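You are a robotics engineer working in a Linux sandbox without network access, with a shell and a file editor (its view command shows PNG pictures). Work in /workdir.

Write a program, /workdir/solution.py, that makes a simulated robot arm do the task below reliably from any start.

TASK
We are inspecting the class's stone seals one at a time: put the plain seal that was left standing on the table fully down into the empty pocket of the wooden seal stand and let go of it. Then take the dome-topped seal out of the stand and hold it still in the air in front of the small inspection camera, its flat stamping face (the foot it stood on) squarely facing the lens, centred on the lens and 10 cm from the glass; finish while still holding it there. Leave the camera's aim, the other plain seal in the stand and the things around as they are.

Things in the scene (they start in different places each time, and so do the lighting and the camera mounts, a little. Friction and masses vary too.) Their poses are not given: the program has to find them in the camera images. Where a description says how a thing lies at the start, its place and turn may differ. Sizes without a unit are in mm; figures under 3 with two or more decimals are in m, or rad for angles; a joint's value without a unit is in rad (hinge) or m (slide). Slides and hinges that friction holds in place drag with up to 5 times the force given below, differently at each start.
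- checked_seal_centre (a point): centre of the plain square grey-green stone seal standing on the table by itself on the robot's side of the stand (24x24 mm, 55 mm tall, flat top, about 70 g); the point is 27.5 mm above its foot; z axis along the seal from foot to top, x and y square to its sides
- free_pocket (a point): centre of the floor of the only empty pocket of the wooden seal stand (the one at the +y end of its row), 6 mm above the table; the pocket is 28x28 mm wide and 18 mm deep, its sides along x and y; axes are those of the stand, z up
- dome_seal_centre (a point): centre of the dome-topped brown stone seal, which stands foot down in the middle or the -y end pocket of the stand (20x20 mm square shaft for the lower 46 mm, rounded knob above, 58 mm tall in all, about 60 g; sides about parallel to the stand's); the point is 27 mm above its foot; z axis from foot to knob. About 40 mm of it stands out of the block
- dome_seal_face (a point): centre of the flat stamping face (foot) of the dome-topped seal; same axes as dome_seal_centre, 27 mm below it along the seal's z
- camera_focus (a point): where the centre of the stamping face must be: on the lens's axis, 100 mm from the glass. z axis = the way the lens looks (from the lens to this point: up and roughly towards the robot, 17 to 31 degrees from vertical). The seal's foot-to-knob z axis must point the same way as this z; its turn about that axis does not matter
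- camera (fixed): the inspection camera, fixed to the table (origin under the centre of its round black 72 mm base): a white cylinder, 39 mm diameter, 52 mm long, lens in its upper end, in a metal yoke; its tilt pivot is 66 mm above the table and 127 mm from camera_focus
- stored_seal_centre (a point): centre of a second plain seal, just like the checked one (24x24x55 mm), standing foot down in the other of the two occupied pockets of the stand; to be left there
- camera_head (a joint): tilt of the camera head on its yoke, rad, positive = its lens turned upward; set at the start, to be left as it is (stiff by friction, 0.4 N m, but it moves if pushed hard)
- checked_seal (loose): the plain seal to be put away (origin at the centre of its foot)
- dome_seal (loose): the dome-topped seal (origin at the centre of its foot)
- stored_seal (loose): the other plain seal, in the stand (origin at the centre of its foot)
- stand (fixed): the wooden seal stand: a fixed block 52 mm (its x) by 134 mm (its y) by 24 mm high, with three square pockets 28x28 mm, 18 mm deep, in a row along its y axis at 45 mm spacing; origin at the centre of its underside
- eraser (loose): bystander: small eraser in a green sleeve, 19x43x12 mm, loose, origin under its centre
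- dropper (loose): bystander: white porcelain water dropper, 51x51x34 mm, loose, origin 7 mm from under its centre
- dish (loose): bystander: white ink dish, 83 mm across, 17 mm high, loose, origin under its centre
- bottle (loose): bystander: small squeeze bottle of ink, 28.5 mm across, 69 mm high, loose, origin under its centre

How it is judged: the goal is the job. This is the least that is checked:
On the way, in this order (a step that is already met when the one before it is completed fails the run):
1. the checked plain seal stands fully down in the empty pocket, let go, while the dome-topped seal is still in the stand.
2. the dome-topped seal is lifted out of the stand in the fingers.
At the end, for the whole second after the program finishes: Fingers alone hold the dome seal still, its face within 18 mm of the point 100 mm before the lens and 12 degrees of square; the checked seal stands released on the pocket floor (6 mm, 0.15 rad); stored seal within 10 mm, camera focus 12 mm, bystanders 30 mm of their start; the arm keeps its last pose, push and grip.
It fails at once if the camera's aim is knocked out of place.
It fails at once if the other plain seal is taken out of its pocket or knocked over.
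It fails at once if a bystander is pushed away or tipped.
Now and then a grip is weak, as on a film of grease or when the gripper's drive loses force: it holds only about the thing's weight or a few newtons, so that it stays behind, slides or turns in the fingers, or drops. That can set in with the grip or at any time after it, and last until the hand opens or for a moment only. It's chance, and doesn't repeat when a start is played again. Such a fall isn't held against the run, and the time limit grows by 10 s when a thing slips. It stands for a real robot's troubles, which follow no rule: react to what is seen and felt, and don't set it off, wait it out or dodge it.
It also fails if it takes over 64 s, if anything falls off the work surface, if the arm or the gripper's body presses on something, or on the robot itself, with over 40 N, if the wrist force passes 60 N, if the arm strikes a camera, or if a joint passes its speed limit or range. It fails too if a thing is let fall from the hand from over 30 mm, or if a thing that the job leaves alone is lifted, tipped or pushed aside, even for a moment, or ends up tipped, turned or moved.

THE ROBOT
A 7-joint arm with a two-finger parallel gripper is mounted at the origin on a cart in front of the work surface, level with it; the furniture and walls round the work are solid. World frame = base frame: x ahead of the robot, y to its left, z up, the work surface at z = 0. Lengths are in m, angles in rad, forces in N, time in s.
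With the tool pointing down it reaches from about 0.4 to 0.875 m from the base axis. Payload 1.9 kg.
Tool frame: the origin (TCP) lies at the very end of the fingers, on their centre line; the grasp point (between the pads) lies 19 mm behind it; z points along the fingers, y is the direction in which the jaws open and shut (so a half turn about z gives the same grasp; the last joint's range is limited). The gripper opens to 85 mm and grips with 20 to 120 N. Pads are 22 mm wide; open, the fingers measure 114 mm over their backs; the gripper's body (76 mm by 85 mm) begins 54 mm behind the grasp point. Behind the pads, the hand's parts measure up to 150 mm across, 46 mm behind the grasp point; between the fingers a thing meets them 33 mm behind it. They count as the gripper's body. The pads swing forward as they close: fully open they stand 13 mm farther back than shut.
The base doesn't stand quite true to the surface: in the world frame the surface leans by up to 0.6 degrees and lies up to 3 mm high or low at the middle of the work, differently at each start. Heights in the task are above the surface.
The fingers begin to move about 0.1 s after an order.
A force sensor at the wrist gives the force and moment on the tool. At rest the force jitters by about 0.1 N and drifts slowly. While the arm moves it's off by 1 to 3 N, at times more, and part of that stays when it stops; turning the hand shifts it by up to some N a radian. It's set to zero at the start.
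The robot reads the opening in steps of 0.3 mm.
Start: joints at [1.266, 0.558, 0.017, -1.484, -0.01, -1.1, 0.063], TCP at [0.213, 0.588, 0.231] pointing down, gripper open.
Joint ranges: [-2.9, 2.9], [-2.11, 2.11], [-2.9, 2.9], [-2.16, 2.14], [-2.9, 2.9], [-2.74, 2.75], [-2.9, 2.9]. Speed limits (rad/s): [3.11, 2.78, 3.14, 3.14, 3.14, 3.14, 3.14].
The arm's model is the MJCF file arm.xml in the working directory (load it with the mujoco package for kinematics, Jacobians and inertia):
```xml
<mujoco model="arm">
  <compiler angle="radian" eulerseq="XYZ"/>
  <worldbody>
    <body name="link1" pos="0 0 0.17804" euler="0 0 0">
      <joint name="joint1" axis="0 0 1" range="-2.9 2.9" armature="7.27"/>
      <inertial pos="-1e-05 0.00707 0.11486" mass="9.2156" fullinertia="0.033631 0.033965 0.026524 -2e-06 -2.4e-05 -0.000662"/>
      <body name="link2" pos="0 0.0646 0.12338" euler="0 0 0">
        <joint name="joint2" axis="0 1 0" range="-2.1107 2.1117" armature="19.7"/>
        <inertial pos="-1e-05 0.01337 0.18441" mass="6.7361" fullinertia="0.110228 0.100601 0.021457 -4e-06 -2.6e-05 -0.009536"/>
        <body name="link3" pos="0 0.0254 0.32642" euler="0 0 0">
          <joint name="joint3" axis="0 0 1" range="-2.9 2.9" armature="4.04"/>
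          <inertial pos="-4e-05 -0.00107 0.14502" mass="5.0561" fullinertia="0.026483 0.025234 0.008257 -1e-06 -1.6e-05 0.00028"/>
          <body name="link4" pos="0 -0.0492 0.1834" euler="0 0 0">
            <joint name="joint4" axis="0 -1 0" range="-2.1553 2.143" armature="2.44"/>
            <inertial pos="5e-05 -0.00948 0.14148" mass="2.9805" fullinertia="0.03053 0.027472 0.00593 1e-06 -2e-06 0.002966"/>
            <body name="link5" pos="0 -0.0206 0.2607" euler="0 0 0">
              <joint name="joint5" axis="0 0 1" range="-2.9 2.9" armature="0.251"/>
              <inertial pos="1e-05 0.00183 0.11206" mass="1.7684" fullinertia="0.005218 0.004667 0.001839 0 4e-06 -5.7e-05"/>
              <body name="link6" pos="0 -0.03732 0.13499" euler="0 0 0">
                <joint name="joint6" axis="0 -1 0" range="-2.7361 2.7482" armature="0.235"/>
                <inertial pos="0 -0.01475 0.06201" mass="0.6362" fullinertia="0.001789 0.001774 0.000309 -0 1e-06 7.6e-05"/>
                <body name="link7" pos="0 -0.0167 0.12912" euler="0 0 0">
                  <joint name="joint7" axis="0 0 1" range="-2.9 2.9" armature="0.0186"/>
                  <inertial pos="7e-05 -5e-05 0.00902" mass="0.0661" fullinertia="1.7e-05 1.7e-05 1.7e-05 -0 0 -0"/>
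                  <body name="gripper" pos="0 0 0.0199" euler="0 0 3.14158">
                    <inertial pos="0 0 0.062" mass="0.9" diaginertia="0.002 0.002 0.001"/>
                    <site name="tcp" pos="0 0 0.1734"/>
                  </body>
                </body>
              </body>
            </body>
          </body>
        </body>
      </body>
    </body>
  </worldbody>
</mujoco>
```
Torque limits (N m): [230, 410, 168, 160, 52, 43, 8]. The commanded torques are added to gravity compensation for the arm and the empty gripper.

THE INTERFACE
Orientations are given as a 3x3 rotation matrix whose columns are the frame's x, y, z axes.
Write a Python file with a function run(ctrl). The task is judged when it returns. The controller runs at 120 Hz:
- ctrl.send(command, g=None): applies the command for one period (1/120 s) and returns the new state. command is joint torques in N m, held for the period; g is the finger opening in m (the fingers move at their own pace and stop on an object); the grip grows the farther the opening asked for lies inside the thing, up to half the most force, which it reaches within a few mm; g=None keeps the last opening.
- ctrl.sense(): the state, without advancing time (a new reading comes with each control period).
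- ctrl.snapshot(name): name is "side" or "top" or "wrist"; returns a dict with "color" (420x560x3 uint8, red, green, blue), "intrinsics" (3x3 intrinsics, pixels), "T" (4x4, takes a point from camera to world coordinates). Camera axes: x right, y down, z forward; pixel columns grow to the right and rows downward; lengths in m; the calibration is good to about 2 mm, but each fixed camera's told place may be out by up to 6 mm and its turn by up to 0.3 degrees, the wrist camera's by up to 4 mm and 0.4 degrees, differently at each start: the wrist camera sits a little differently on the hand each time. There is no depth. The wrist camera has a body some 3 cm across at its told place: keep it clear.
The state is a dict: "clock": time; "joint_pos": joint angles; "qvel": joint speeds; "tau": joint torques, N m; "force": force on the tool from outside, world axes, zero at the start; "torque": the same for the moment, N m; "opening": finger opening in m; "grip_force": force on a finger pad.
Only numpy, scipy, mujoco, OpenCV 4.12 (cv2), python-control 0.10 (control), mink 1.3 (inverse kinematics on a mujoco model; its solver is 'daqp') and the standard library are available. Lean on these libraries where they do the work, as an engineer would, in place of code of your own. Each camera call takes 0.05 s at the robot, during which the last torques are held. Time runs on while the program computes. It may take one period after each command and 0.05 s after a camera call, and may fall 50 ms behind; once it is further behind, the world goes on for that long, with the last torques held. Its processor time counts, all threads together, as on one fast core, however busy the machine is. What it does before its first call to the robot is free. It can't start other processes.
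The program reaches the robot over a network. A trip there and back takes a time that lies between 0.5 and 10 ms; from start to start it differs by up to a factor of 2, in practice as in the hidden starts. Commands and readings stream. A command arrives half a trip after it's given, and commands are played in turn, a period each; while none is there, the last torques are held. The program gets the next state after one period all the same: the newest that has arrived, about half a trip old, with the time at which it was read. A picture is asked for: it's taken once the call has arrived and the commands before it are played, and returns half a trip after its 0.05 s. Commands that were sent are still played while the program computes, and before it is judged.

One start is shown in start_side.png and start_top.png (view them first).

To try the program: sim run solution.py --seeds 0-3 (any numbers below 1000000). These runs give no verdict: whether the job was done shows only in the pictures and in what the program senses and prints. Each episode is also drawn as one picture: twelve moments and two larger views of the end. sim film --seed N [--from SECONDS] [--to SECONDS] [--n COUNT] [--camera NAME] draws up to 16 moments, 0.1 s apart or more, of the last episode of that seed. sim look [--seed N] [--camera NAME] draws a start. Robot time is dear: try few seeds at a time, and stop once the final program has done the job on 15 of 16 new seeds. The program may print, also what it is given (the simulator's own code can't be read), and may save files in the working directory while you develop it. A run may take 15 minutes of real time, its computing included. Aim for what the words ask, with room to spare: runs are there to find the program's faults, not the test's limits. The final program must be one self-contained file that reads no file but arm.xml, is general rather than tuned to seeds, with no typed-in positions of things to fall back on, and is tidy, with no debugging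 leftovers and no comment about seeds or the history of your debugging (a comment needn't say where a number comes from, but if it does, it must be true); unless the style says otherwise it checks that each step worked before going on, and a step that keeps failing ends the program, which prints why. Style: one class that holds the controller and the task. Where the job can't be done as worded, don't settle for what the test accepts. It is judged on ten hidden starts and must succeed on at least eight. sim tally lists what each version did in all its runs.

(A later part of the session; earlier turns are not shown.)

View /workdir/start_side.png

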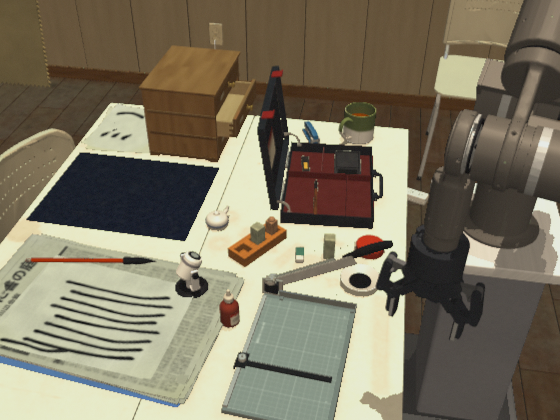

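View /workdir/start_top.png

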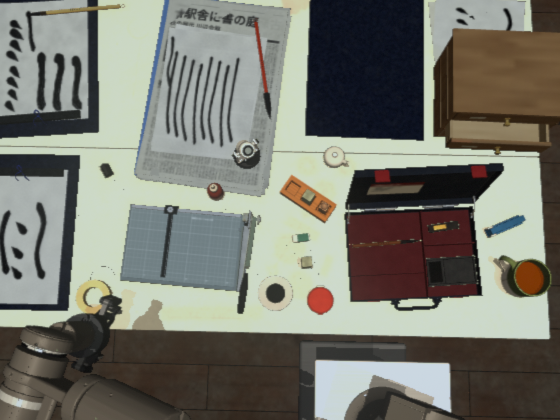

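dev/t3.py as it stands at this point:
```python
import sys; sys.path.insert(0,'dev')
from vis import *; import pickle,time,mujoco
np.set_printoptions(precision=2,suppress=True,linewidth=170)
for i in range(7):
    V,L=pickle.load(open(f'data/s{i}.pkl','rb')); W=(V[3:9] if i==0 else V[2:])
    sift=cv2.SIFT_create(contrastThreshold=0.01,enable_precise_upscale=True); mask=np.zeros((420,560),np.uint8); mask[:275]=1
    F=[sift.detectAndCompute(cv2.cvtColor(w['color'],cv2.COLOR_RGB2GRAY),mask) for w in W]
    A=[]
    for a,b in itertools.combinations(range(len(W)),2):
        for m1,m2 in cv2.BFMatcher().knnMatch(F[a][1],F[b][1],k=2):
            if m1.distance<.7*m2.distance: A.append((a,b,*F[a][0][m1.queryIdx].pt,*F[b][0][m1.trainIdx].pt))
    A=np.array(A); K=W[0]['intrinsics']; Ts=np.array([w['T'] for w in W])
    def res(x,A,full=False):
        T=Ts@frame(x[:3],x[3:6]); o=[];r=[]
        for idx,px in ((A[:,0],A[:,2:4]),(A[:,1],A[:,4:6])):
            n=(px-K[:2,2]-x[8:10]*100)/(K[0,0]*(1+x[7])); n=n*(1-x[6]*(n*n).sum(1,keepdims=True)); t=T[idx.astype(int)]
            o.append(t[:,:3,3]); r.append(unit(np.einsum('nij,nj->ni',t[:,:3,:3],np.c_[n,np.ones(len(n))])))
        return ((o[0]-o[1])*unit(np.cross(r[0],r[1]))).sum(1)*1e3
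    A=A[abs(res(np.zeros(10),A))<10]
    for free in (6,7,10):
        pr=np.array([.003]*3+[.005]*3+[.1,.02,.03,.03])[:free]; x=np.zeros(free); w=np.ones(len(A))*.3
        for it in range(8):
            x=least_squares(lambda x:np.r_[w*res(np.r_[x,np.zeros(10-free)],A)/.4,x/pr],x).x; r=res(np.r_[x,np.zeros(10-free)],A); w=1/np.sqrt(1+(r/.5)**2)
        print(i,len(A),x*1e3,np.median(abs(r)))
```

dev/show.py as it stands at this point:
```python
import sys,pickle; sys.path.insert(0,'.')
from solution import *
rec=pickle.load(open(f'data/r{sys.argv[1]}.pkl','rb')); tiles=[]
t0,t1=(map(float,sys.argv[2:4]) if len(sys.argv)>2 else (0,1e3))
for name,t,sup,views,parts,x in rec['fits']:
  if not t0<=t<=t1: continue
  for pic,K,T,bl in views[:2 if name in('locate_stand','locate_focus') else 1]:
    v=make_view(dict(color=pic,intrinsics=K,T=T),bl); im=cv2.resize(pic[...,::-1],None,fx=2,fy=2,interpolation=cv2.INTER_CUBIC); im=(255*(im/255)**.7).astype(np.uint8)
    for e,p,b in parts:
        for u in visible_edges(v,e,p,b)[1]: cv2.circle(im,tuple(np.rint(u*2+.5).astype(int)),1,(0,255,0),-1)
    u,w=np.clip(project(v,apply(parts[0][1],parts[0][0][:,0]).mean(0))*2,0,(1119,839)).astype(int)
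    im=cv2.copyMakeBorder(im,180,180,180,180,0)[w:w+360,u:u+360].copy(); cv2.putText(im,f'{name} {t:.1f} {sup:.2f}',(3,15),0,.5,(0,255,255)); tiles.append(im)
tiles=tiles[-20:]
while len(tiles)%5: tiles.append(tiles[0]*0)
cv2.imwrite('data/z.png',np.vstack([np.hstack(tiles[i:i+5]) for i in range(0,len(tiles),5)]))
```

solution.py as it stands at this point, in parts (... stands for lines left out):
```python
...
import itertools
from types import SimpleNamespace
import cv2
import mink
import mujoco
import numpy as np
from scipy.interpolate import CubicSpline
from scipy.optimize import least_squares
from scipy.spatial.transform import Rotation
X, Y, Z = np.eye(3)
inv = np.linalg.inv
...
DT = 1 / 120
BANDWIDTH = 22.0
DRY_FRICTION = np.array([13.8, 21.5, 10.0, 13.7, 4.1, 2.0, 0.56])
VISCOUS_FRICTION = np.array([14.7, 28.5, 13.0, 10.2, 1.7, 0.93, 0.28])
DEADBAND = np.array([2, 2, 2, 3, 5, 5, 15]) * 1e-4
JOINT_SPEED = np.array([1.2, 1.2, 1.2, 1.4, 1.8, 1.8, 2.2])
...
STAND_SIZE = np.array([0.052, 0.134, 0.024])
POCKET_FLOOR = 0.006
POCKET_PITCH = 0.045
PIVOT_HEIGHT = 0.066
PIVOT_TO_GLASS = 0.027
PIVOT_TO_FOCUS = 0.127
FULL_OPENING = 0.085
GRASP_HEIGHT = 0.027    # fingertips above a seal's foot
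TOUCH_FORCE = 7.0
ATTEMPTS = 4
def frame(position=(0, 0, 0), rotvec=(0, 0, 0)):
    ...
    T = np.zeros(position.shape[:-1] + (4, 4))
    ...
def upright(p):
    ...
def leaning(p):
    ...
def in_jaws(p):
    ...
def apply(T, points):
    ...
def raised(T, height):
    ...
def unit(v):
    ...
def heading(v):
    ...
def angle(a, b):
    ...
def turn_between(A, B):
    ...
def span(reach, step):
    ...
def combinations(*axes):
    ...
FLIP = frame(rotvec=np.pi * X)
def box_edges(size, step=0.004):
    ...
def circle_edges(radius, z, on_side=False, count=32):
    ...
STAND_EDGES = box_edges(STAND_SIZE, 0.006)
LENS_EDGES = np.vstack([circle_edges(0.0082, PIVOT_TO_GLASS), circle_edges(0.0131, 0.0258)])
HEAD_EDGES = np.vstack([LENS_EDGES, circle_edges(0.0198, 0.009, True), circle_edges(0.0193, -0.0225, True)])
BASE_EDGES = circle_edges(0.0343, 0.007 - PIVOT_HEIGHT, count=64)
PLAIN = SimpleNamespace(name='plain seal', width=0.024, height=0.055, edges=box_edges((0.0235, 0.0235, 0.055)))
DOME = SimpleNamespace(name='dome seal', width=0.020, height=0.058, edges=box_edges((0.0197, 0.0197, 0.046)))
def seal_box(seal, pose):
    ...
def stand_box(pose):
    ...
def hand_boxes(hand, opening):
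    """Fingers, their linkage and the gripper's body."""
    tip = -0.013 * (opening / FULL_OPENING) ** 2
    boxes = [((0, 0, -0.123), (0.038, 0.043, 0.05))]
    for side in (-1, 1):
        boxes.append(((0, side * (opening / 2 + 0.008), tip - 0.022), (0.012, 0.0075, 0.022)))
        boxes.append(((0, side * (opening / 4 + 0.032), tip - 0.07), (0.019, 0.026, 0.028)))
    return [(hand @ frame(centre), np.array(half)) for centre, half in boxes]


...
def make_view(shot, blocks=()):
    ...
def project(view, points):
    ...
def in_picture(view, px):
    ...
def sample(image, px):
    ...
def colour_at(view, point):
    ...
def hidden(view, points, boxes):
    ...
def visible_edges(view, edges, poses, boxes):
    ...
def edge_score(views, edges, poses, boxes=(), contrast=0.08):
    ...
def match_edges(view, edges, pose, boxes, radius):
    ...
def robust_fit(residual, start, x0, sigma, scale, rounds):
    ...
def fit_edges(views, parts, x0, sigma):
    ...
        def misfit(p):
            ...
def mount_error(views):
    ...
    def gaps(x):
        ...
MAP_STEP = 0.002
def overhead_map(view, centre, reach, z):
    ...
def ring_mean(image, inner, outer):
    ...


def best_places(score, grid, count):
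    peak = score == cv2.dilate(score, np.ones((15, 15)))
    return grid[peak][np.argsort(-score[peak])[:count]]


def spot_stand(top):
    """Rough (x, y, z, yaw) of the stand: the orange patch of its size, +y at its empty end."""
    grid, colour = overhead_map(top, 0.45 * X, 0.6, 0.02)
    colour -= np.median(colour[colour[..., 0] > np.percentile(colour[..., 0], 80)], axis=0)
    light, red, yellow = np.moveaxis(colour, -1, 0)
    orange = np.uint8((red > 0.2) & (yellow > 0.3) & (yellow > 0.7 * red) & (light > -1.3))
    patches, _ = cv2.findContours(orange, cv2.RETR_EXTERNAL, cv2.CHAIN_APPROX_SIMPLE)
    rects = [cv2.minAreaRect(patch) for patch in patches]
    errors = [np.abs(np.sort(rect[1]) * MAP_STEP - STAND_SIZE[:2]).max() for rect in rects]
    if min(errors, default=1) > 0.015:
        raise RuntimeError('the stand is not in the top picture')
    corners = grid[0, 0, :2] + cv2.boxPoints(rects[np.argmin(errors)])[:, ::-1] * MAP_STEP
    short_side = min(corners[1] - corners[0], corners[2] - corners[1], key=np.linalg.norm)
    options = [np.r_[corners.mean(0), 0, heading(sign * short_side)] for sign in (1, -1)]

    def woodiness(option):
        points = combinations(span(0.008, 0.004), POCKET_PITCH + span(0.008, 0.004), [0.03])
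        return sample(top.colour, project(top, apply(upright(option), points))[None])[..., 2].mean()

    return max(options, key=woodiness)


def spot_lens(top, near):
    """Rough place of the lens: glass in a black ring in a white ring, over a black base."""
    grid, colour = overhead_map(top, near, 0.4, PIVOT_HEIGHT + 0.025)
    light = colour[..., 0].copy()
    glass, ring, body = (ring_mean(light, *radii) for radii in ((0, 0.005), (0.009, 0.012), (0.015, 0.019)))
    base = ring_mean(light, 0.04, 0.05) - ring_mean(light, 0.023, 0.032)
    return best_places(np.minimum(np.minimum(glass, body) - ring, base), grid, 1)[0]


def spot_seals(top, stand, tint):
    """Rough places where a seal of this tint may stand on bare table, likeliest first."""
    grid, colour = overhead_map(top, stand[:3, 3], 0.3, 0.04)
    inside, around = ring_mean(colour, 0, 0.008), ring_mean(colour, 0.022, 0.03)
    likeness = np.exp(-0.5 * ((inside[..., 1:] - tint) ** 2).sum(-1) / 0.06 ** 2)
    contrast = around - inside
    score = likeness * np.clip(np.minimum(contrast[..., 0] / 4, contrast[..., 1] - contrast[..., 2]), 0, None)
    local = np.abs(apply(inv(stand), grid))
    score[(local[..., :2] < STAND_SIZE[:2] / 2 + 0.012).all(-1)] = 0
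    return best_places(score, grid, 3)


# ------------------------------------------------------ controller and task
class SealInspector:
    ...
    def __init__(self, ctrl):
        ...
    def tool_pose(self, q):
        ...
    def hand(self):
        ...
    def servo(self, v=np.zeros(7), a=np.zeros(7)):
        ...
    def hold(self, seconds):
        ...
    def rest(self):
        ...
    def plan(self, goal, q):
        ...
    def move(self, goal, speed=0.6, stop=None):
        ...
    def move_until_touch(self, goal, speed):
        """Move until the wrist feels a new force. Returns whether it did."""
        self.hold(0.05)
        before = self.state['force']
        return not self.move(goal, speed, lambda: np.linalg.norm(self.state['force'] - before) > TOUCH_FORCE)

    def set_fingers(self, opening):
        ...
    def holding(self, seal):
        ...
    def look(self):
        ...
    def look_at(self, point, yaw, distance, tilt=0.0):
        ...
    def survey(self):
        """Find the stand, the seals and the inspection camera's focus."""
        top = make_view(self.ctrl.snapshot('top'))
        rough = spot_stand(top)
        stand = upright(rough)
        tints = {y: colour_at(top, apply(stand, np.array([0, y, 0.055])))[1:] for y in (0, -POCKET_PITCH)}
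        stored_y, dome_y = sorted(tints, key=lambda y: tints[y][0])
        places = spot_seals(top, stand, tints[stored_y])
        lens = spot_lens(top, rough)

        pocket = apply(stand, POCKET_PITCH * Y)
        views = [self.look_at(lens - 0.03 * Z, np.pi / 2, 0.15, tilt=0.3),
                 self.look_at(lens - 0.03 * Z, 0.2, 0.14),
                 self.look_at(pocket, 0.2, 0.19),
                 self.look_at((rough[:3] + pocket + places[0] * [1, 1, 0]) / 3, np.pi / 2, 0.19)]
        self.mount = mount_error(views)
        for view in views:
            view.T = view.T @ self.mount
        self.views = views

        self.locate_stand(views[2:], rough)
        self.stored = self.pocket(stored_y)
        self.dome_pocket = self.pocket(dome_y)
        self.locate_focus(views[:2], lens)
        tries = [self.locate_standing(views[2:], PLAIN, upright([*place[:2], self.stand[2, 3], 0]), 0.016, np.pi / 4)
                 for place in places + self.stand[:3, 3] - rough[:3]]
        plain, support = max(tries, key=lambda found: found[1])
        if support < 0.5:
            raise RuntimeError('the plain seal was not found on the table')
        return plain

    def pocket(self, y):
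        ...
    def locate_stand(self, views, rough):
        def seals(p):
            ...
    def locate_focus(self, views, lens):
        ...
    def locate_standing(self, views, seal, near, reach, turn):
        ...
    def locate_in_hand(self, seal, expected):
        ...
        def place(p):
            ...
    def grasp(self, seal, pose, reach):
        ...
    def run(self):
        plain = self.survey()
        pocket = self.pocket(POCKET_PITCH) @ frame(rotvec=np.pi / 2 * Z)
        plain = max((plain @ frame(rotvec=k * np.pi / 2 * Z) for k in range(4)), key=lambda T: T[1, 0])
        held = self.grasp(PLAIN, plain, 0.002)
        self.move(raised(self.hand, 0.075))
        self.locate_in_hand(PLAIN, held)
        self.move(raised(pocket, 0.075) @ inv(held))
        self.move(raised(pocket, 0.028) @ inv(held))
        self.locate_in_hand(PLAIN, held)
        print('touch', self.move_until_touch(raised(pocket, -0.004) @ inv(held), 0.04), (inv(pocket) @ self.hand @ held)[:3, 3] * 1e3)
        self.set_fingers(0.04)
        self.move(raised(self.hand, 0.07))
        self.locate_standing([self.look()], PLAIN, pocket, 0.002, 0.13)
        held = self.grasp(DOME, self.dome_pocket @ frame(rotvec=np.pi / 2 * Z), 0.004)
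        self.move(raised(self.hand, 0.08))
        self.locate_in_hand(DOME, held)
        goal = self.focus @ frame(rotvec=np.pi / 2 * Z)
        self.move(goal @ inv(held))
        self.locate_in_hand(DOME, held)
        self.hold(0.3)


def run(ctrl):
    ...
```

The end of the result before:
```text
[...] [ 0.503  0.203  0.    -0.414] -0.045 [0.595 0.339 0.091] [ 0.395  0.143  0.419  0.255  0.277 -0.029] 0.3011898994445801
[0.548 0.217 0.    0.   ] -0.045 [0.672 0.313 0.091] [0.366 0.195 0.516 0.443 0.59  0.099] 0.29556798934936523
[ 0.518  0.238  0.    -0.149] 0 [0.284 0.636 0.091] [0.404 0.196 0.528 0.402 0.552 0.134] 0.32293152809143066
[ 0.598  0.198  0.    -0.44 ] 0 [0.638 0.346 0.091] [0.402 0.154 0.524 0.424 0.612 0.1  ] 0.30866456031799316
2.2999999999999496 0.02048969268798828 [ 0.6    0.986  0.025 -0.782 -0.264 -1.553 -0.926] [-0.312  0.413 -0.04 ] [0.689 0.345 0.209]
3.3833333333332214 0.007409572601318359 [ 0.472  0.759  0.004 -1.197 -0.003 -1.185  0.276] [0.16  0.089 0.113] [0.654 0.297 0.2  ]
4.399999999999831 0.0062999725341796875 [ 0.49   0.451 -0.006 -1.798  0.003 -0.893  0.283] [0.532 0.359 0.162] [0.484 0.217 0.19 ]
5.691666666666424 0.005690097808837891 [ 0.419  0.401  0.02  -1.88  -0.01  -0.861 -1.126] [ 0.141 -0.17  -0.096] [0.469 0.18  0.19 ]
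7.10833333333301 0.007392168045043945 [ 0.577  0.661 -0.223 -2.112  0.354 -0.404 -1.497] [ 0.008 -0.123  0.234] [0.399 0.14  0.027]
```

```bash
cd /workdir; mkdir -p data/tops; for s in $(seq 10 41); do f=$(sim look --seed $s --camera top | awk '{print $2}'); cp $f data/tops/$s.png; done
python - <<'E'
s=open('solution.py').read()
a=s.index('def spot_lens');b=s.index('def spot_seals')
s=s[:a]+'''def spot_lens(top, near):
    """Rough place of the lens: glass in a black ring in a white ring, over a black base."""
    grid, colour = overhead_map(top, near, 0.4, PIVOT_HEIGHT + 0.025)
    light = colour[..., 0].copy()
    glass, ring, body = (ring_mean(light, *radii) for radii in ((0, 0.005), (0.009, 0.012), (0.015, 0.019)))
    uneven = np.sqrt(np.maximum(ring_mean(light ** 2, 0.009, 0.012) - ring ** 2, 0))

    def likeness(place):
        bases = place + combinations(span(0.014, 0.002), span(0.014, 0.002), [-0.025])
        lenses = place + combinations(span(0.002, 0.001), span(0.002, 0.001), [-PIVOT_TO_GLASS])
        return (edge_score([top], BASE_EDGES, frame(bases), (), 0.3).max()
                * edge_score([top], LENS_EDGES, frame(lenses), (), 0.1).max())

    return max(best_places(np.minimum(glass, body) - ring - uneven, grid, 4), key=likeness)


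'''+s[b:]
open('solution.py','w').write(s)
E
cat > dev/t5.py <<'E'
import sys;sys.path[:0]=['.','dev']
import solution as S
from solution import *; import pickle,time,glob
np.set_printoptions(precision=3,suppress=True)
shots=[pickle.load(open(f'data/s{i}.pkl','rb'))[0][0] for i in range(7)]
shots+=[dict(shots[0],color=cv2.imread(f)[...,::-1].copy()) for f in sorted(glob.glob('data/tops/*'))]
def mx(a,key=None,**k):
    if key and key.__name__=='likeness': print(np.array([key(x) for x in a]),end=' ')
    return max(a,key=key,**k)
T=[]
for sh in shots:
    top=make_view(sh); r=spot_stand(top); stand=upright(r)
    tints = {y: colour_at(top, apply(stand, np.array([0, y, 0.055])))[1:] for y in (0, -POCKET_PITCH)}
    sy,dy=sorted(tints, key=lambda y: tints[y][0]); S.max=mx; l=spot_lens(top,r); del S.max; p=spot_seals(top,stand,tints[sy])
    print(r,tints[dy][0]-tints[sy][0],l,p[0])
    im=sh['color'][...,::-1].copy()
    for q,c in ((l,(0,0,255)),(p[0],(255,0,0)),(apply(stand,np.array([0,dy,.05])),(0,255,0)),(apply(stand,np.array([0,.045,.02])),(255,0,255))): cv2.circle(im,tuple(project(top,q).round().astype(int)),9,c,1)
    T.append(im[100:320,190:400])
T.append(T[0]*0)
cv2.imwrite('data/z.png',np.vstack([np.hstack(T[i:i+8]) for i in range(0,40,8)]))
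E
python dev/t5.py
```

View /workdir/data/z.png

```text
[0.41  0.092 0.027 0.091] [0.492 0.188 0.    0.031] 0.28786704 [0.672 0.316 0.091] [0.402 0.252 0.04 ]
[0.4   0.118 0.055 0.022] [ 0.58   0.199  0.    -0.142] 0.283284 [0.644 0.321 0.091] [0.49  0.227 0.04 ]
[0.417 0.109 0.053 0.036] [ 0.526  0.194  0.    -0.359] 0.29221523 [0.67  0.326 0.091] [0.448 0.194 0.04 ]
[0.092 0.399 0.027 0.088] [ 0.503  0.203  0.    -0.414] 0.28525904 [0.613 0.347 0.091] [0.395 0.143 0.04 ]
[0.139 0.36  0.092 0.089] [0.548 0.217 0.    0.   ] 0.29405466 [0.674 0.315 0.091] [0.366 0.195 0.04 ]
[0.138 0.373 0.086 0.105] [ 0.518  0.238  0.    -0.149] 0.29541257 [0.628 0.35  0.091] [0.404 0.196 0.04 ]
[0.269 0.073 0.119 0.076] [ 0.598  0.198  0.    -0.44 ] 0.24124466 [0.64  0.346 0.091] [0.402 0.154 0.04 ]
[0.292 0.076 0.325 0.046] [ 0.536  0.257  0.    -0.328] 0.24664353 [0.512 0.213 0.091] [0.412 0.271 0.04 ]
[0.469 0.096 0.07  0.023] [ 0.484  0.237  0.    -0.595] 0.29066983 [0.644 0.355 0.091] [0.368 0.211 0.04 ]
[0.123 0.375 0.088 0.091] [0.509 0.215 0.    0.041] 0.28943008 [0.689 0.335 0.091] [0.425 0.263 0.04 ]
[0.08  0.34  0.057 0.029] [ 0.556  0.246  0.    -0.134] 0.23800768 [0.65  0.368 0.091] [0.432 0.216 0.04 ]
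[0.099 0.402 0.09  0.051] [ 0.487  0.234  0.    -0.083] 0.28780806 [0.627 0.332 0.091] [0.363 0.226 0.04 ]
[0.074 0.241 0.06  0.08 ] [ 0.61   0.183  0.    -0.23 ] 0.25579393 [0.656 0.343 0.091] [0.432 0.181 0.04 ]
[0.115 0.377 0.084 0.029] [ 0.6    0.19   0.    -0.188] 0.2884735 [0.656 0.33  0.091] [0.46  0.236 0.04 ]
[0.321 0.126 0.043 0.009] [ 0.536  0.23   0.    -0.464] 0.24489184 [0.688 0.322 0.091] [0.4   0.292 0.04 ]
[0.101 0.313 0.074 0.046] [ 0.555  0.214  0.    -0.671] 0.28739575 [0.655 0.37  0.091] [0.399 0.252 0.04 ]
[0.095 0.274 0.099 0.065] [ 0.511  0.24   0.    -0.031] 0.26215973 [0.615 0.404 0.091] [0.419 0.282 0.04 ]
[0.436 0.094 0.234 0.075] [ 0.493  0.229  0.    -0.313] 0.2651824 [0.653 0.363 0.091] [0.381 0.275 0.04 ]
[0.264 0.086 0.082 0.028] [ 0.573  0.201  0.    -0.381] 0.24629803 [0.635 0.375 0.091] [0.457 0.227 0.04 ]
[0.117 0.376 0.101 0.1  ] [0.506 0.211 0.    0.271] 0.2918185 [0.64  0.355 0.091] [0.388 0.273 0.04 ]
[0.1   0.383 0.062 0.022] [ 0.575  0.22   0.    -0.51 ] 0.28834873 [0.665 0.406 0.091] [0.473 0.264 0.04 ]
[0.329 0.095 0.096 0.125] [ 0.522  0.225  0.    -0.024] 0.2895795 [0.672 0.327 0.091] [0.434 0.215 0.04 ]
[0.269 0.072 0.031 0.071] [ 0.503  0.244  0.    -0.064] 0.23321639 [0.687 0.342 0.091] [0.417 0.244 0.04 ]
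[0.1   0.245 0.084 0.025] [ 0.604  0.17   0.    -0.245] 0.2606395 [0.68  0.344 0.091] [0.476 0.194 0.04 ]
[0.119 0.391 0.099 0.074] [0.504 0.252 0.    0.219] 0.29098347 [0.658 0.392 0.091] [0.414 0.294 0.04 ]
[0.424 0.111 0.035 0.03 ] [ 0.533  0.277  0.    -0.262] 0.2892828 [0.631 0.391 0.091] [0.457 0.269 0.04 ]
[0.425 0.11  0.025 0.092] [ 0.509  0.224  0.    -0.359] 0.28774786 [0.643 0.314 0.091] [0.377 0.252 0.04 ]
[0.072 0.301 0.092 0.084] [0.524 0.228 0.    0.268] 0.26633748 [0.688 0.336 0.091] [0.424 0.202 0.04 ]
[0.154 0.452 0.099 0.113] [0.57 0.22 0.   0.02] 0.28674853 [0.66  0.326 0.091] [0.472 0.19  0.04 ]
[0.115 0.374 0.017 0.126] [ 0.47  0.26  0.   -0.04] 0.29127088 [0.648 0.334 0.091] [0.374 0.27  0.04 ]
[0.105 0.342 0.07  0.068] [0.484 0.188 0.    0.059] 0.29146788 [0.614 0.332 0.091] [0.38  0.222 0.04 ]
[0.241 0.098 0.068 0.046] [0.541 0.218 0.    0.131] 0.22766282 [0.659 0.348 0.091] [0.413 0.254 0.04 ]
[0.097 0.225 0.01  0.196] [0.53  0.236 0.    0.424] 0.22547804 [0.668 0.35  0.091] [0.412 0.28  0.04 ]
[0.107 0.279 0.05  0.044] [ 0.473  0.192  0.    -0.305] 0.2593081 [0.657 0.308 0.091] [0.367 0.24  0.04 ]
[0.351 0.129 0.078 0.05 ] [ 0.516  0.212  0.    -0.1  ] 0.29061973 [0.668 0.314 0.091] [0.384 0.26  0.04 ]
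[0.102 0.284 0.019 0.068] [0.482 0.22  0.    0.371] 0.25572208 [0.65  0.322 0.091] [0.364 0.258 0.04 ]
[0.346 0.124 0.078 0.089] [ 0.54   0.218  0.    -0.184] 0.2864763 [0.674 0.376 0.091] [0.414 0.234 0.04 ]
[0.327 0.114 0.106 0.051] [ 0.569  0.18   0.    -0.425] 0.25817627 [0.679 0.322 0.091] [0.395 0.202 0.04 ]
[0.095 0.243 0.036 0.013] [ 0.58   0.225  0.    -0.157] 0.22262426 [0.622 0.359 0.091] [0.474 0.227 0.04 ]
```

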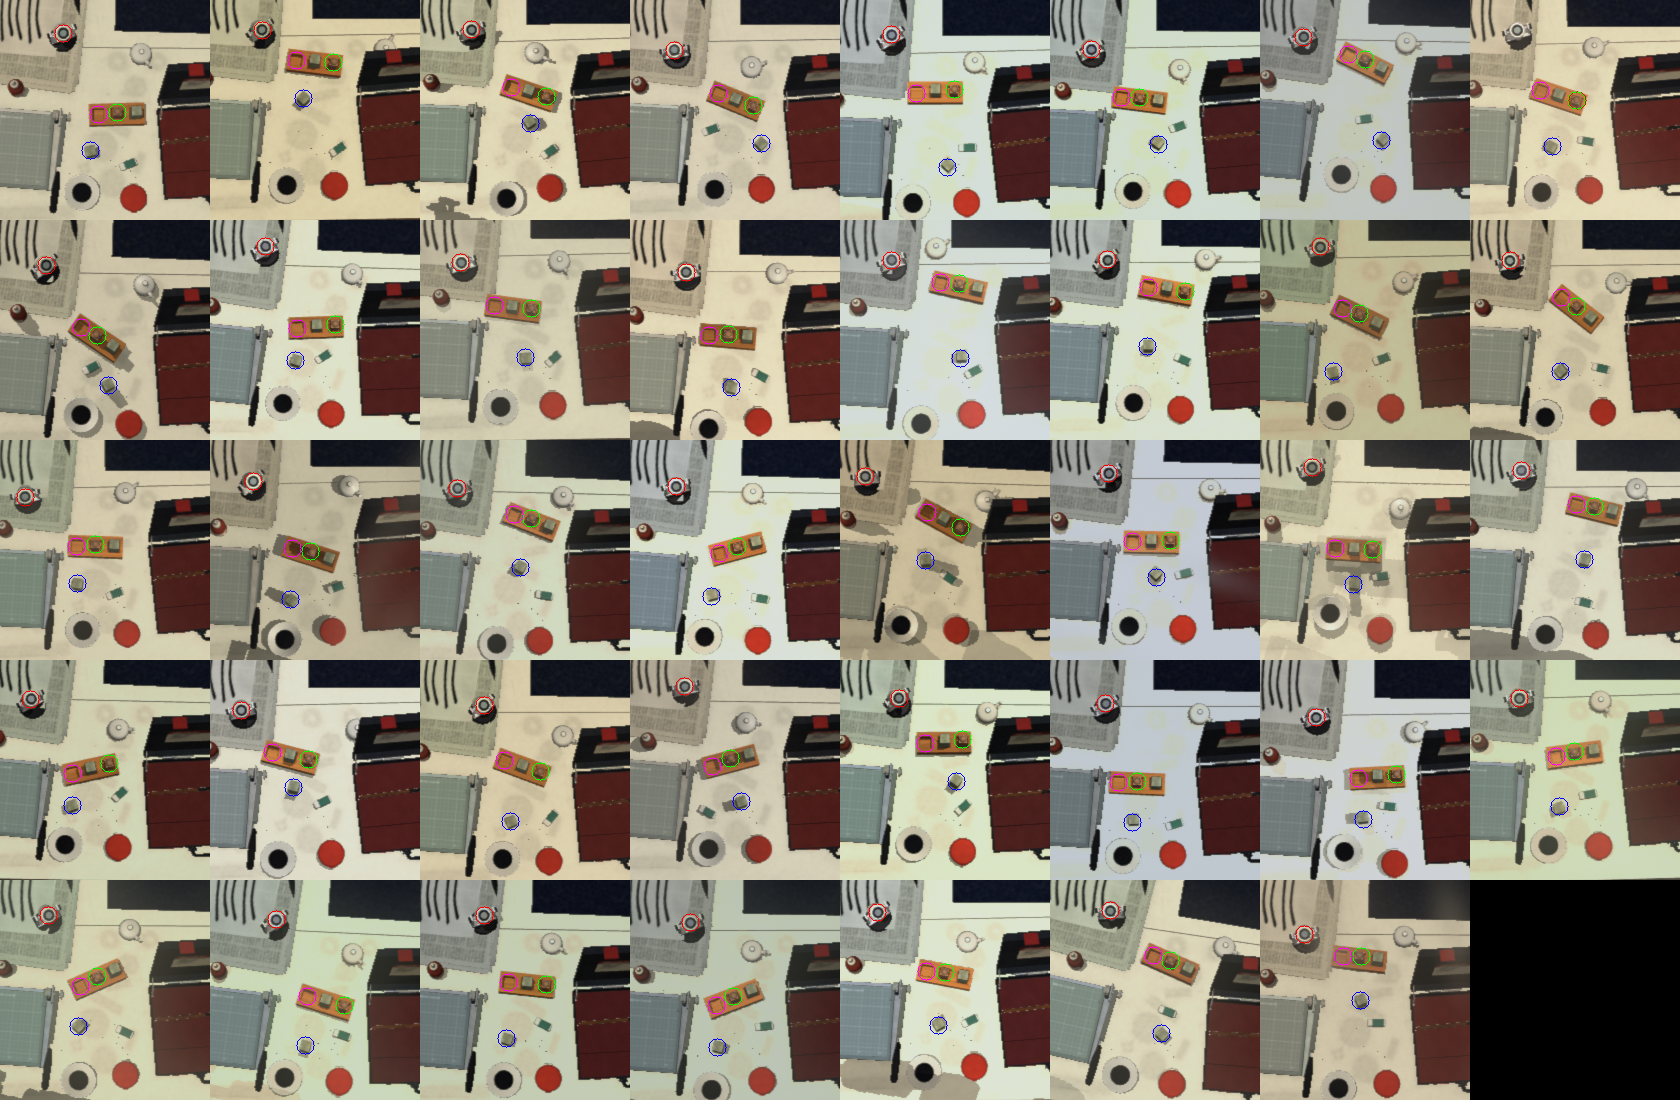

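```bash
cd /workdir; python - <<'E'
s=open('solution.py').read()
s=s.replace("def spot_lens(top, near):","def spot_lens(top, stand):").replace("overhead_map(top, near, 0.4,","overhead_map(top, stand[:3, 3], 0.4,")
s=s.replace("    return max(best_places(np.minimum(glass, body) - ring - uneven, grid, 4), key=likeness)","    score = np.minimum(glass, body) - ring - uneven - over_stand(stand, grid)\n    return max(best_places(score, grid, 4), key=likeness)")
s=s.replace("""    local = np.abs(apply(inv(stand), grid))
    score[(local[..., :2] < STAND_SIZE[:2] / 2 + 0.012).all(-1)] = 0
    return best_places(score, grid, 3)""","""    return best_places(score - over_stand(stand, grid), grid, 3)""")
s=s.replace("def spot_stand(top):","""def over_stand(stand, points):
    return (np.abs(apply(inv(stand), points)[..., :2]) < STAND_SIZE[:2] / 2 + 0.012).all(-1)


def spot_stand(top):""").replace("spot_lens(top, rough)","spot_lens(top, stand)")
open('solution.py','w').write(s)
E
sim run dev/dbg.py --seeds 0; python dev/show.py 0
```

View /workdir/data/z.png

```text
seed 0: ran (18.13 s, 0.99 s of it while the program computed)
  peaks (forces smoothed over 0.04 s; joint_speed as a share of its limit): {'wrist_N': 34.44, 'joint_speed': 0.68}
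  printed:
    mount [-1.8 -4.2  0.9] [-1.6  3.5  3.7]
    6.6 locate_stand None [488.9 188.6   0.6] z[  0.   0. 100.] h2 sup 0.98
    6.7 locate_focus None [625.3 300.8 180.9] z[-43. -16.  89.] h-2 sup 0.94
    6.8 locate_standing [395.9 251.7   0.1] z[  0.   0. 100.] h14 0.92  sup 0.92
    6.9 locate_standing [369.2 156.    0.9] z[  0.   0. 100.] h34 0.40  sup 0.40
    6.9 locate_standing [545.2 415.9   0.4] z[  0.   0. 100.] h1 0.47  sup 0.47
    7.7 locate_standing [396.5 251.8   1.1] z[  0.   0. 100.] h104 0.86  sup 0.86
    8.8 move_until_touch False [-0.1  0.1  0.3]
    9.1 set_fingers None 23.2 61N
    9.1 grasp [ 0. -0. 27.] z[   0.    0. -100.] h-0 
    9.8 locate_in_hand [-0.1  0.  25.4] z[   2.    0. -100.] h0  sup 0.70
    10.9 locate_in_hand [ 1.2  0.  22.7] z[  -2.    0. -100.] h0  sup 0.81
    12.0 move_until_touch True [-0.1  0.1  4.6]
    touch True [0.1 0.1 0.6]
    12.4 set_fingers None 40.1 0N
    13.0 locate_standing [487.1 233.8   7.6] z[  0.   0. 100.] h93 0.74  sup 0.74
    13.6 locate_standing [489.8 188.2   5.8] z[  0.   0. 100.] h90 0.83  sup 0.83
    14.6 move_until_touch False [-0.1  0.2  0.3]
    15.0 set_fingers None 18.8 61N
    15.0 grasp [ 0. -0. 27.] z[   0.    0. -100.] h-0 
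    15.7 locate_in_hand [ 4.4  0.  16.3] z[-15.   0. -99.] h0  sup 0.68
    16.5 locate_in_hand [ 2.3 -0.  20.8] z[  -6.    0. -100.] h0  sup 0.76
    saved 0
seed 0 drawn, picture: /workdir/pics/film_9_0.png
1 run
```

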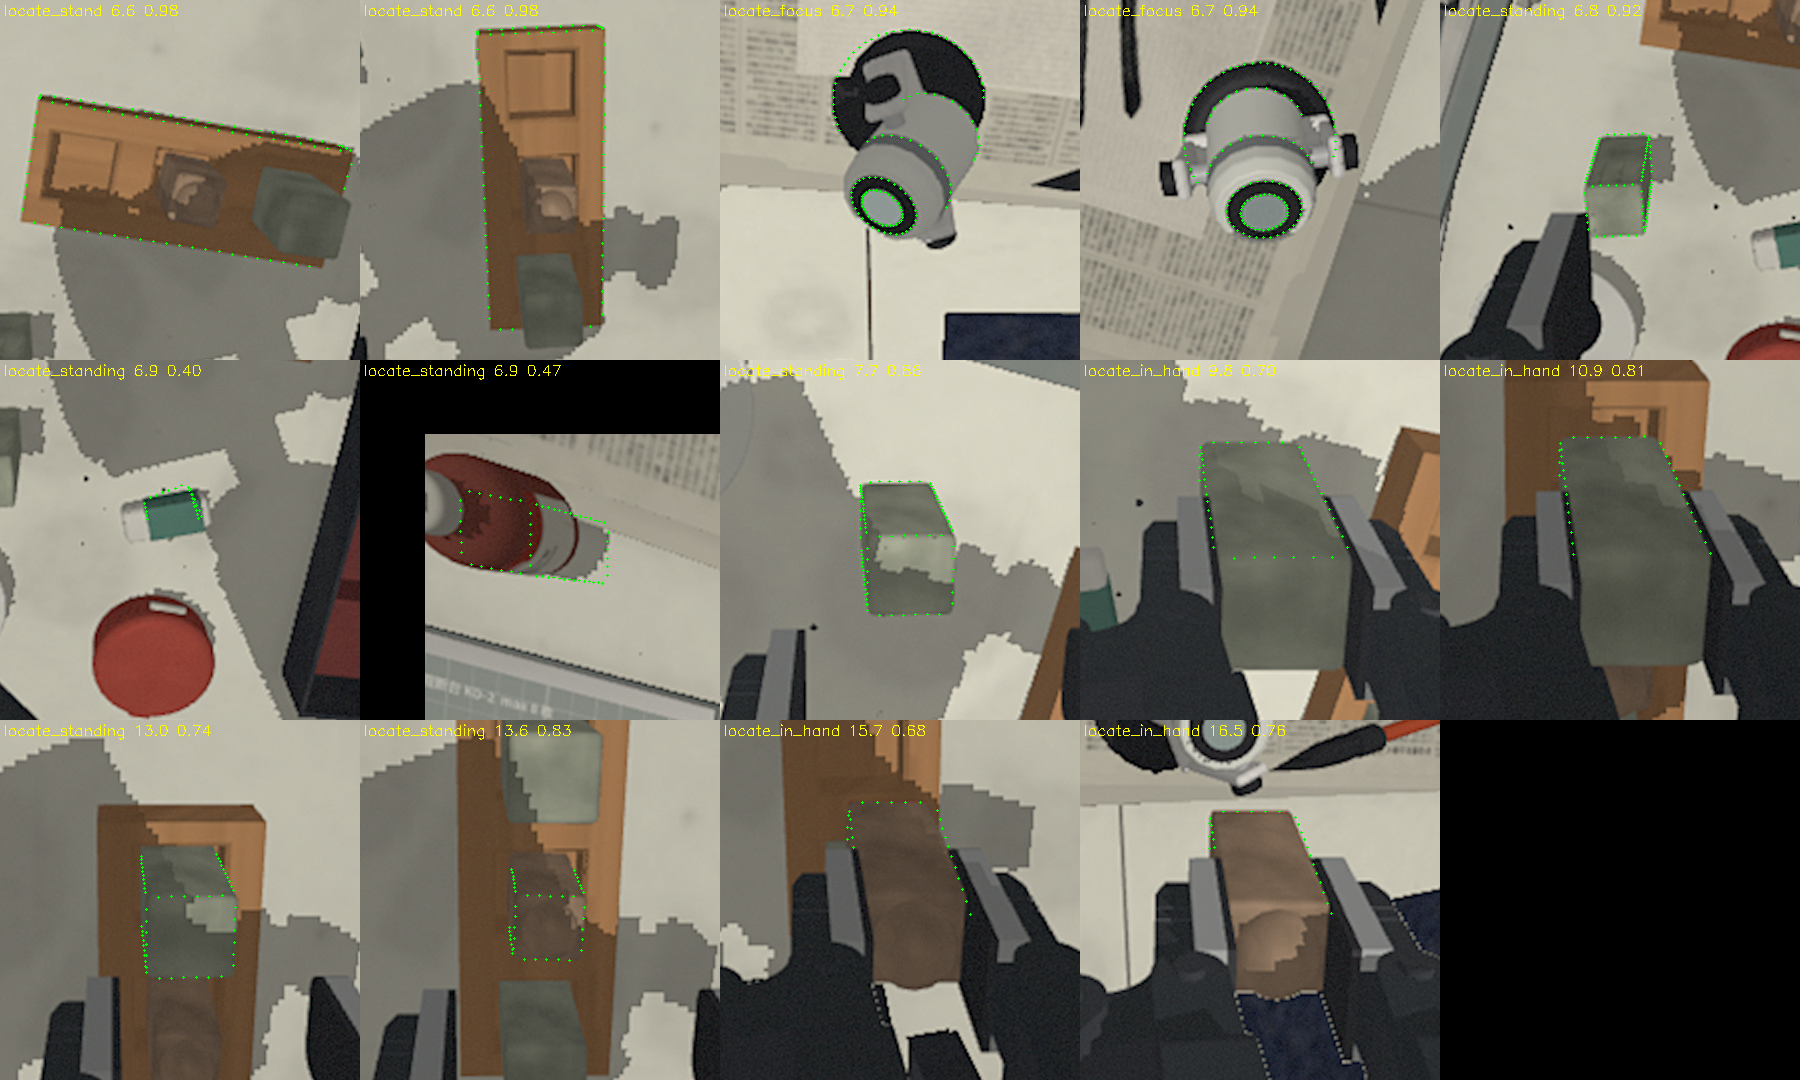

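```bash
cd /workdir; python - <<'E'
s=open('solution.py').read()
s=s.replace("boxes = [((0, 0, -0.123), (0.038, 0.043, 0.05))]","boxes = [((0, 0, -0.09), (0.016, 0.043, 0.038))]")
s=s.replace("""        return not self.move(goal, speed, lambda: np.linalg.norm(self.state['force'] - before) > TOUCH_FORCE)
""","""        touched = not self.move(goal, speed, lambda: np.linalg.norm(self.state['force'] - before) > TOUCH_FORCE)
        if touched:
            self.q = self.state['joint_pos'].copy()
            self.move(raised(self.hand, 0.0005))
        return touched
""")
s=s.replace("""        print('touch', self.move_until_touch(raised(pocket, -0.004) @ inv(held), 0.04),""","""        self.move_until_touch(raised(pocket, 0.013) @ inv(held), 0.02)
        self.move_until_touch(raised(pocket, 0.003) @ inv(held), 0.04)
        print('touch', self.move_until_touch(raised(pocket, -0.004) @ inv(held), 0.012),""")
s=s.replace("self.move(raised(pocket, 0.075) @ inv(held))","self.move(raised(pocket, 0.075) @ inv(held), 0.25)").replace("self.move(goal @ inv(held))","self.move(goal @ inv(held), 0.25)")
open('solution.py','w').write(s)
E
sim run dev/dbg.py --seeds 1-6 | grep -v -e "locate_standing.* 0\.[0-4]" -e drawn
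```

```text
seed 1: ran (19.88 s, 1.14 s of it while the program computed)
  peaks (forces smoothed over 0.04 s; joint_speed as a share of its limit): {'wrist_N': 15.63, 'joint_speed': 0.68}
  printed:
    mount [ 4.9 -0.9  1.1] [ 6.7 -6.8  2.8]
    5.7 locate_stand None [586.3 190.7  -2.9] z[  0.   0. 100.] h-8 sup 0.87
    5.8 locate_focus None [613.6 291.7 177.9] z[-37. -22.  90.] h-3 sup 0.88
    6.0 locate_standing [494.1 219.7  -2.9] z[  0.   0. 100.] h44 0.89  sup 0.89
    6.0 locate_standing [534.7 475.3  -2.6] z[  0.   0. 100.] h31 0.81  sup 0.81
    7.0 locate_standing [495.  220.1  -1. ] z[  0.   0. 100.] h136 0.86  sup 0.86
    8.1 move_until_touch False [-0.1  0.2  0.3]
    8.4 set_fingers None 23.2 60N
    8.4 grasp [ 0. -0. 27.] z[   0.    0. -100.] h-0 
    9.1 locate_in_hand [ 1.8  0.  20.3] z[   2.    0. -100.] h-0  sup 0.62
    10.5 locate_in_hand [ 1.5  0.  21.5] z[   3.    0. -100.] h-0  sup 0.70
    11.9 move_until_touch False [0.  0.3 0.2]
    12.4 move_until_touch False [-0.1  0.3  0.2]
    13.2 move_until_touch True [-0.   0.3  5.8]
    touch True [0.3 0.1 1.8]
    13.5 set_fingers None 40.1 0N
    14.1 locate_standing [593.6 236.1   4.2] z[  0.   0. 100.] h86 0.93  sup 0.93
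    14.8 locate_standing [580.5 146.3   3.7] z[  0.   0. 100.] h83 0.81  sup 0.81
    15.9 move_until_touch False [0.  0.1 0.4]
    16.3 set_fingers None 18.6 60N
    16.3 grasp [ 0. -0. 27.] z[   0.    0. -100.] h-0 
    16.9 locate_in_hand [-0.  -0.  23.1] z[   8.    0. -100.] h0  sup 0.56
    18.3 locate_in_hand [-0.4  0.  24. ] z[   9.    0. -100.] h-0  sup 0.56
    saved 1
seed 2: ran (21.06 s, 1.19 s of it while the program computed)
  peaks (forces smoothed over 0.04 s; joint_speed as a share of its limit): {'wrist_N': 18.28, 'joint_speed': 0.68}
  printed:
    mount [-1.5 -3.5 -1.1] [ 0.2 -0.3 -2.2]
    6.5 locate_stand None [521.8 192.7  -2. ] z[  0.   0. 100.] h-20 sup 0.89
    6.6 locate_focus None [625.9 313.1 182.9] z[-38. -13.  92.] h-2 sup 0.93
    6.8 locate_standing [445.8 194.2  -2.7] z[  0.   0. 100.] h32 0.90  sup 0.90
    7.7 locate_standing [446.  194.2  -2. ] z[  0.   0. 100.] h122 0.90  sup 0.90
    8.8 move_until_touch False [-0.1  0.2  0.3]
    9.1 set_fingers None 23.2 61N
    9.1 grasp [ 0. -0. 27.] z[   0.    0. -100.] h-0 
    9.8 locate_in_hand [-1.8  0.  28.5] z[   1.    0. -100.] h-0  sup 0.98
    11.2 locate_in_hand [-1.9 -0.  28.8] z[   1.    0. -100.] h-0  sup 0.93
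    12.7 move_until_touch False [0.1 0.1 0.1]
    13.2 move_until_touch False [-0.   0.1  0.2]
    14.0 move_until_touch True [-0.1  0.1  5. ]
    touch True [0.1 0.1 1. ]
    14.3 set_fingers None 40.1 0N
    14.9 locate_standing [537.2 234.5   4.2] z[  0.   0. 100.] h71 0.87  sup 0.87
    15.6 locate_standing [506.1 150.4   3. ] z[  0.   0. 100.] h68 0.94  sup 0.94
    16.7 move_until_touch False [-0.   0.1  0.3]
    17.0 set_fingers None 18.6 61N
    17.0 grasp [ 0. -0. 27.] z[   0.    0. -100.] h-0 
    17.7 locate_in_hand [-1.9 -0.  29.3] z[   1.    0. -100.] h-0  sup 0.89
    19.4 locate_in_hand [-1.4  0.  28.8] z[   1.    0. -100.] h-0  sup 0.96
    saved 2
seed 3: ran (22.64 s, 1.12 s of it while the program computed)
  peaks (forces smoothed over 0.04 s; joint_speed as a share of its limit): {'wrist_N': 24.93, 'joint_speed': 0.68}
  printed:
    mount [-0.2  0.6  2.8] [7.1 0.9 1.9]
    5.5 locate_stand None [503.7 207.5  -4.2] z[  0.   0. 100.] h-24 sup 0.77
    5.6 locate_focus None [583.3 346.3 185.9] z[-30.  -4.  95.] h-0 sup 0.89
    5.8 locate_standing [394.8 149.5  -5.4] z[  0.   0. 100.] h-46 0.88  sup 0.88
    8.9 locate_standing [395.1 149.6  -4.5] z[  0.   0. 100.] h135 0.80  sup 0.80
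    10.0 move_until_touch False [ 0.1 -0.2  0.4]
    10.4 set_fingers None 23.2 60N
    10.4 grasp [ 0. -0. 27.] z[   0.    0. -100.] h-0 
    11.0 locate_in_hand [-0.7  0.  25.3] z[   2.    0. -100.] h-0  sup 0.72
    12.8 locate_in_hand [-0.6  0.  25.4] z[   1.    0. -100.] h0  sup 0.78
    14.2 move_until_touch False [0.1 0.  0.2]
    14.8 move_until_touch False [ 0.2 -0.1  0.3]
    15.4 move_until_touch True [0.1 0.1 6. ]
    touch True [ 0.2 -0.   2. ]
    15.8 set_fingers None 40.1 0N
    16.4 locate_standing [521.6 249.2   3.6] z[  0.   0. 100.] h68 0.69  sup 0.69
    17.1 locate_standing [485.4 166.2   1.6] z[  0.   0. 100.] h65 0.82  sup 0.82
    18.2 move_until_touch False [ 0.1 -0.3  0.4]
    18.5 set_fingers None 18.8 60N
    18.5 grasp [ 0. -0. 27.] z[   0.    0. -100.] h-0 
    19.2 locate_in_hand [-0.5 -0.  25.2] z[   2.    0. -100.] h-0  sup 0.88
    21.0 locate_in_hand [-0.2  0.  24.3] z[  -1.    0. -100.] h0  sup 0.78
    saved 3
seed 4: ran (24.03 s, 1.11 s of it while the program computed)
  peaks (forces smoothed over 0.04 s; joint_speed as a share of its limit): {'wrist_N': 18.16, 'joint_speed': 0.68}
  printed:
    mount [-0.8 -1.2 -3.8] [-5.2  1.3  3.5]
    6.4 locate_stand None [555.4 215.9   2. ] z[  0.   0. 100.] h-1 sup 0.89
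    6.5 locate_focus None [654.7 302.6 188.9] z[-25. -13.  96.] h-1 sup 0.88
    6.6 locate_standing [377.5 190.7   2. ] z[  0.   0. 100.] h45 0.92  sup 0.92
    10.2 locate_standing [378.  191.2   2.7] z[  0.   0. 100.] h135 0.79  sup 0.79
    11.3 move_until_touch False [ 0.  -0.   0.3]
    11.7 set_fingers None 23.2 59N
    11.7 grasp [ 0. -0. 27.] z[   0.    0. -100.] h-0 
    12.3 locate_in_hand [-0.3  0.  27.7] z[   2.    0. -100.] h-0  sup 0.93
    14.3 locate_in_hand [-0.3  0.  27.9] z[   2.    0. -100.] h-0  sup 0.89
    15.8 move_until_touch False [0.1 0.  0.2]
    16.3 move_until_touch False [ 0.1 -0.1  0.3]
    17.2 move_until_touch True [0.1 0.1 4.1]
    touch True [ 0.1 -0.1  0.1]
    17.5 set_fingers None 40.1 0N
    18.1 locate_standing [556.2 262.6   9. ] z[  0.   0. 100.] h91 0.78  sup 0.78
    18.8 locate_standing [554.6 170.4   7.2] z[  0.   0. 100.] h87 0.81  sup 0.81
    19.9 move_until_touch False [ 0.1 -0.2  0.5]
    20.3 set_fingers None 18.6 61N
    20.3 grasp [ 0. -0. 27.] z[   0.    0. -100.] h-0 
    20.9 locate_in_hand [ 0.5 -0.  27.3] z[  -2.    0. -100.] h0  sup 0.81
    22.4 locate_in_hand [-0.4 -0.  29.3] z[   3.    0. -100.] h-0  sup 0.93
    saved 4
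seed 5: ran (19.64 s, 0.79 s of it while the program computed)
  peaks (forces smoothed over 0.04 s; joint_speed as a share of its limit): {'wrist_N': 19.74, 'joint_speed': 0.68}
  printed:
    mount [-1.3  2.  -0.7] [-0.6 -0.4 -2.3]
    5.5 locate_stand None [520.3 237.8  -2.4] z[  0.   0. 100.] h-8 sup 0.78
    5.6 locate_focus None [590.1 331.2 179.3] z[-40. -20.  90.] h-3 sup 0.93
    5.7 locate_standing [410.1 195.4  -3.2] z[  0.   0. 100.] h-39 0.93  sup 0.93
    5.8 locate_standing [547.  417.1  -2.3] z[  0.   0. 100.] h-33 0.63  sup 0.63
    6.7 locate_standing [410.4 195.2  -3.6] z[  0.   0. 100.] h53 0.84  sup 0.84
    7.8 move_until_touch False [0.1 0.  0.3]
    8.2 set_fingers None 23.2 60N
    8.2 grasp [ 0. -0. 27.] z[   0.    0. -100.] h-0 
    8.8 locate_in_hand [-0.1  0.  26.3] z[   1.    0. -100.] h0  sup 0.87
    10.4 locate_in_hand [-0.   0.  26.3] z[   1.    0. -100.] h-0  sup 0.87
    11.9 move_until_touch False [0.1 0.  0.1]
    12.4 move_until_touch False [0.  0.  0.2]
    13.3 move_until_touch True [-0.   0.1  4.1]
    touch True [0.1 0.  0.1]
    13.6 set_fingers None 40.1 0N
    14.3 locate_standing [526.5 283.    4.8] z[  0.   0. 100.] h83 0.87  sup 0.87
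    14.8 locate_standing [519.3 237.8   3.2] z[  0.   0. 100.] h81 0.87  sup 0.87
    15.9 move_until_touch False [0.  0.  0.4]
    16.2 set_fingers None 18.6 61N
    16.2 grasp [ 0. -0. 27.] z[   0.    0. -100.] h-0 
    16.9 locate_in_hand [-0.9 -0.  27.5] z[   2.    0. -100.] h-0  sup 0.84
    18.0 locate_in_hand [-1.   0.  27.7] z[   2.    0. -100.] h0  sup 0.88
    saved 5
seed 6: ran (21.48 s, 0.74 s of it while the program computed)
  peaks (forces smoothed over 0.04 s; joint_speed as a share of its limit): {'wrist_N': 20.91, 'joint_speed': 0.68}
  printed:
    mount [-1.8 -1.7  2.5] [1.4 1.5 3.1]
    5.6 locate_stand None [597.2 199.5   0.8] z[  0.   0. 100.] h-26 sup 0.99
    5.7 locate_focus None [598.3 325.5 179.5] z[-41. -21.  89.] h-3 sup 0.92
    5.7 locate_standing [404.3 152.6   0.5] z[  0.   0. 100.] h-43 0.86  sup 0.86
    5.8 locate_standing [539.5 438.6   0.9] z[  0.   0. 100.] h39 0.77  sup 0.77
    8.8 move_until_touch False [ 0.1 -0.   0.3]
    9.2 set_fingers None 23.2 60N
    9.2 grasp [ 0. -0. 27.] z[   0.    0. -100.] h-0 
    9.8 locate_in_hand [-0.2  0.  25.1] z[   1.    0. -100.] h0  sup 0.83
    12.1 locate_in_hand [-0.6  0.  26.5] z[   2.    0. -100.] h0  sup 0.83
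    13.6 move_until_touch False [ 0.1 -0.   0.2]
    14.1 move_until_touch False [ 0.1 -0.1  0.4]
    15.1 move_until_touch True [0.  0.  2.9]
    touch True [ 0.  -0.  -1.1]
    15.4 set_fingers None 40.1 0N
    16.1 locate_standing [616.8 241.6   8. ] z[  0.   0. 100.] h68 0.83  sup 0.83
    16.6 locate_standing [598.4 199.5   6.1] z[  0.   0. 100.] h63 0.89  sup 0.89
    17.6 move_until_touch False [ 0.1 -0.2  0.5]
    18.0 set_fingers None 18.6 61N
    18.0 grasp [ 0. -0. 27.] z[   0.    0. -100.] h-0 
    18.7 locate_in_hand [-1.8  0.  28.7] z[   3.    0. -100.] h0  sup 0.88
    19.9 locate_in_hand [-2.  -0.  29.1] z[   3.    0. -100.] h0  sup 0.92
    saved 6
6 run
```

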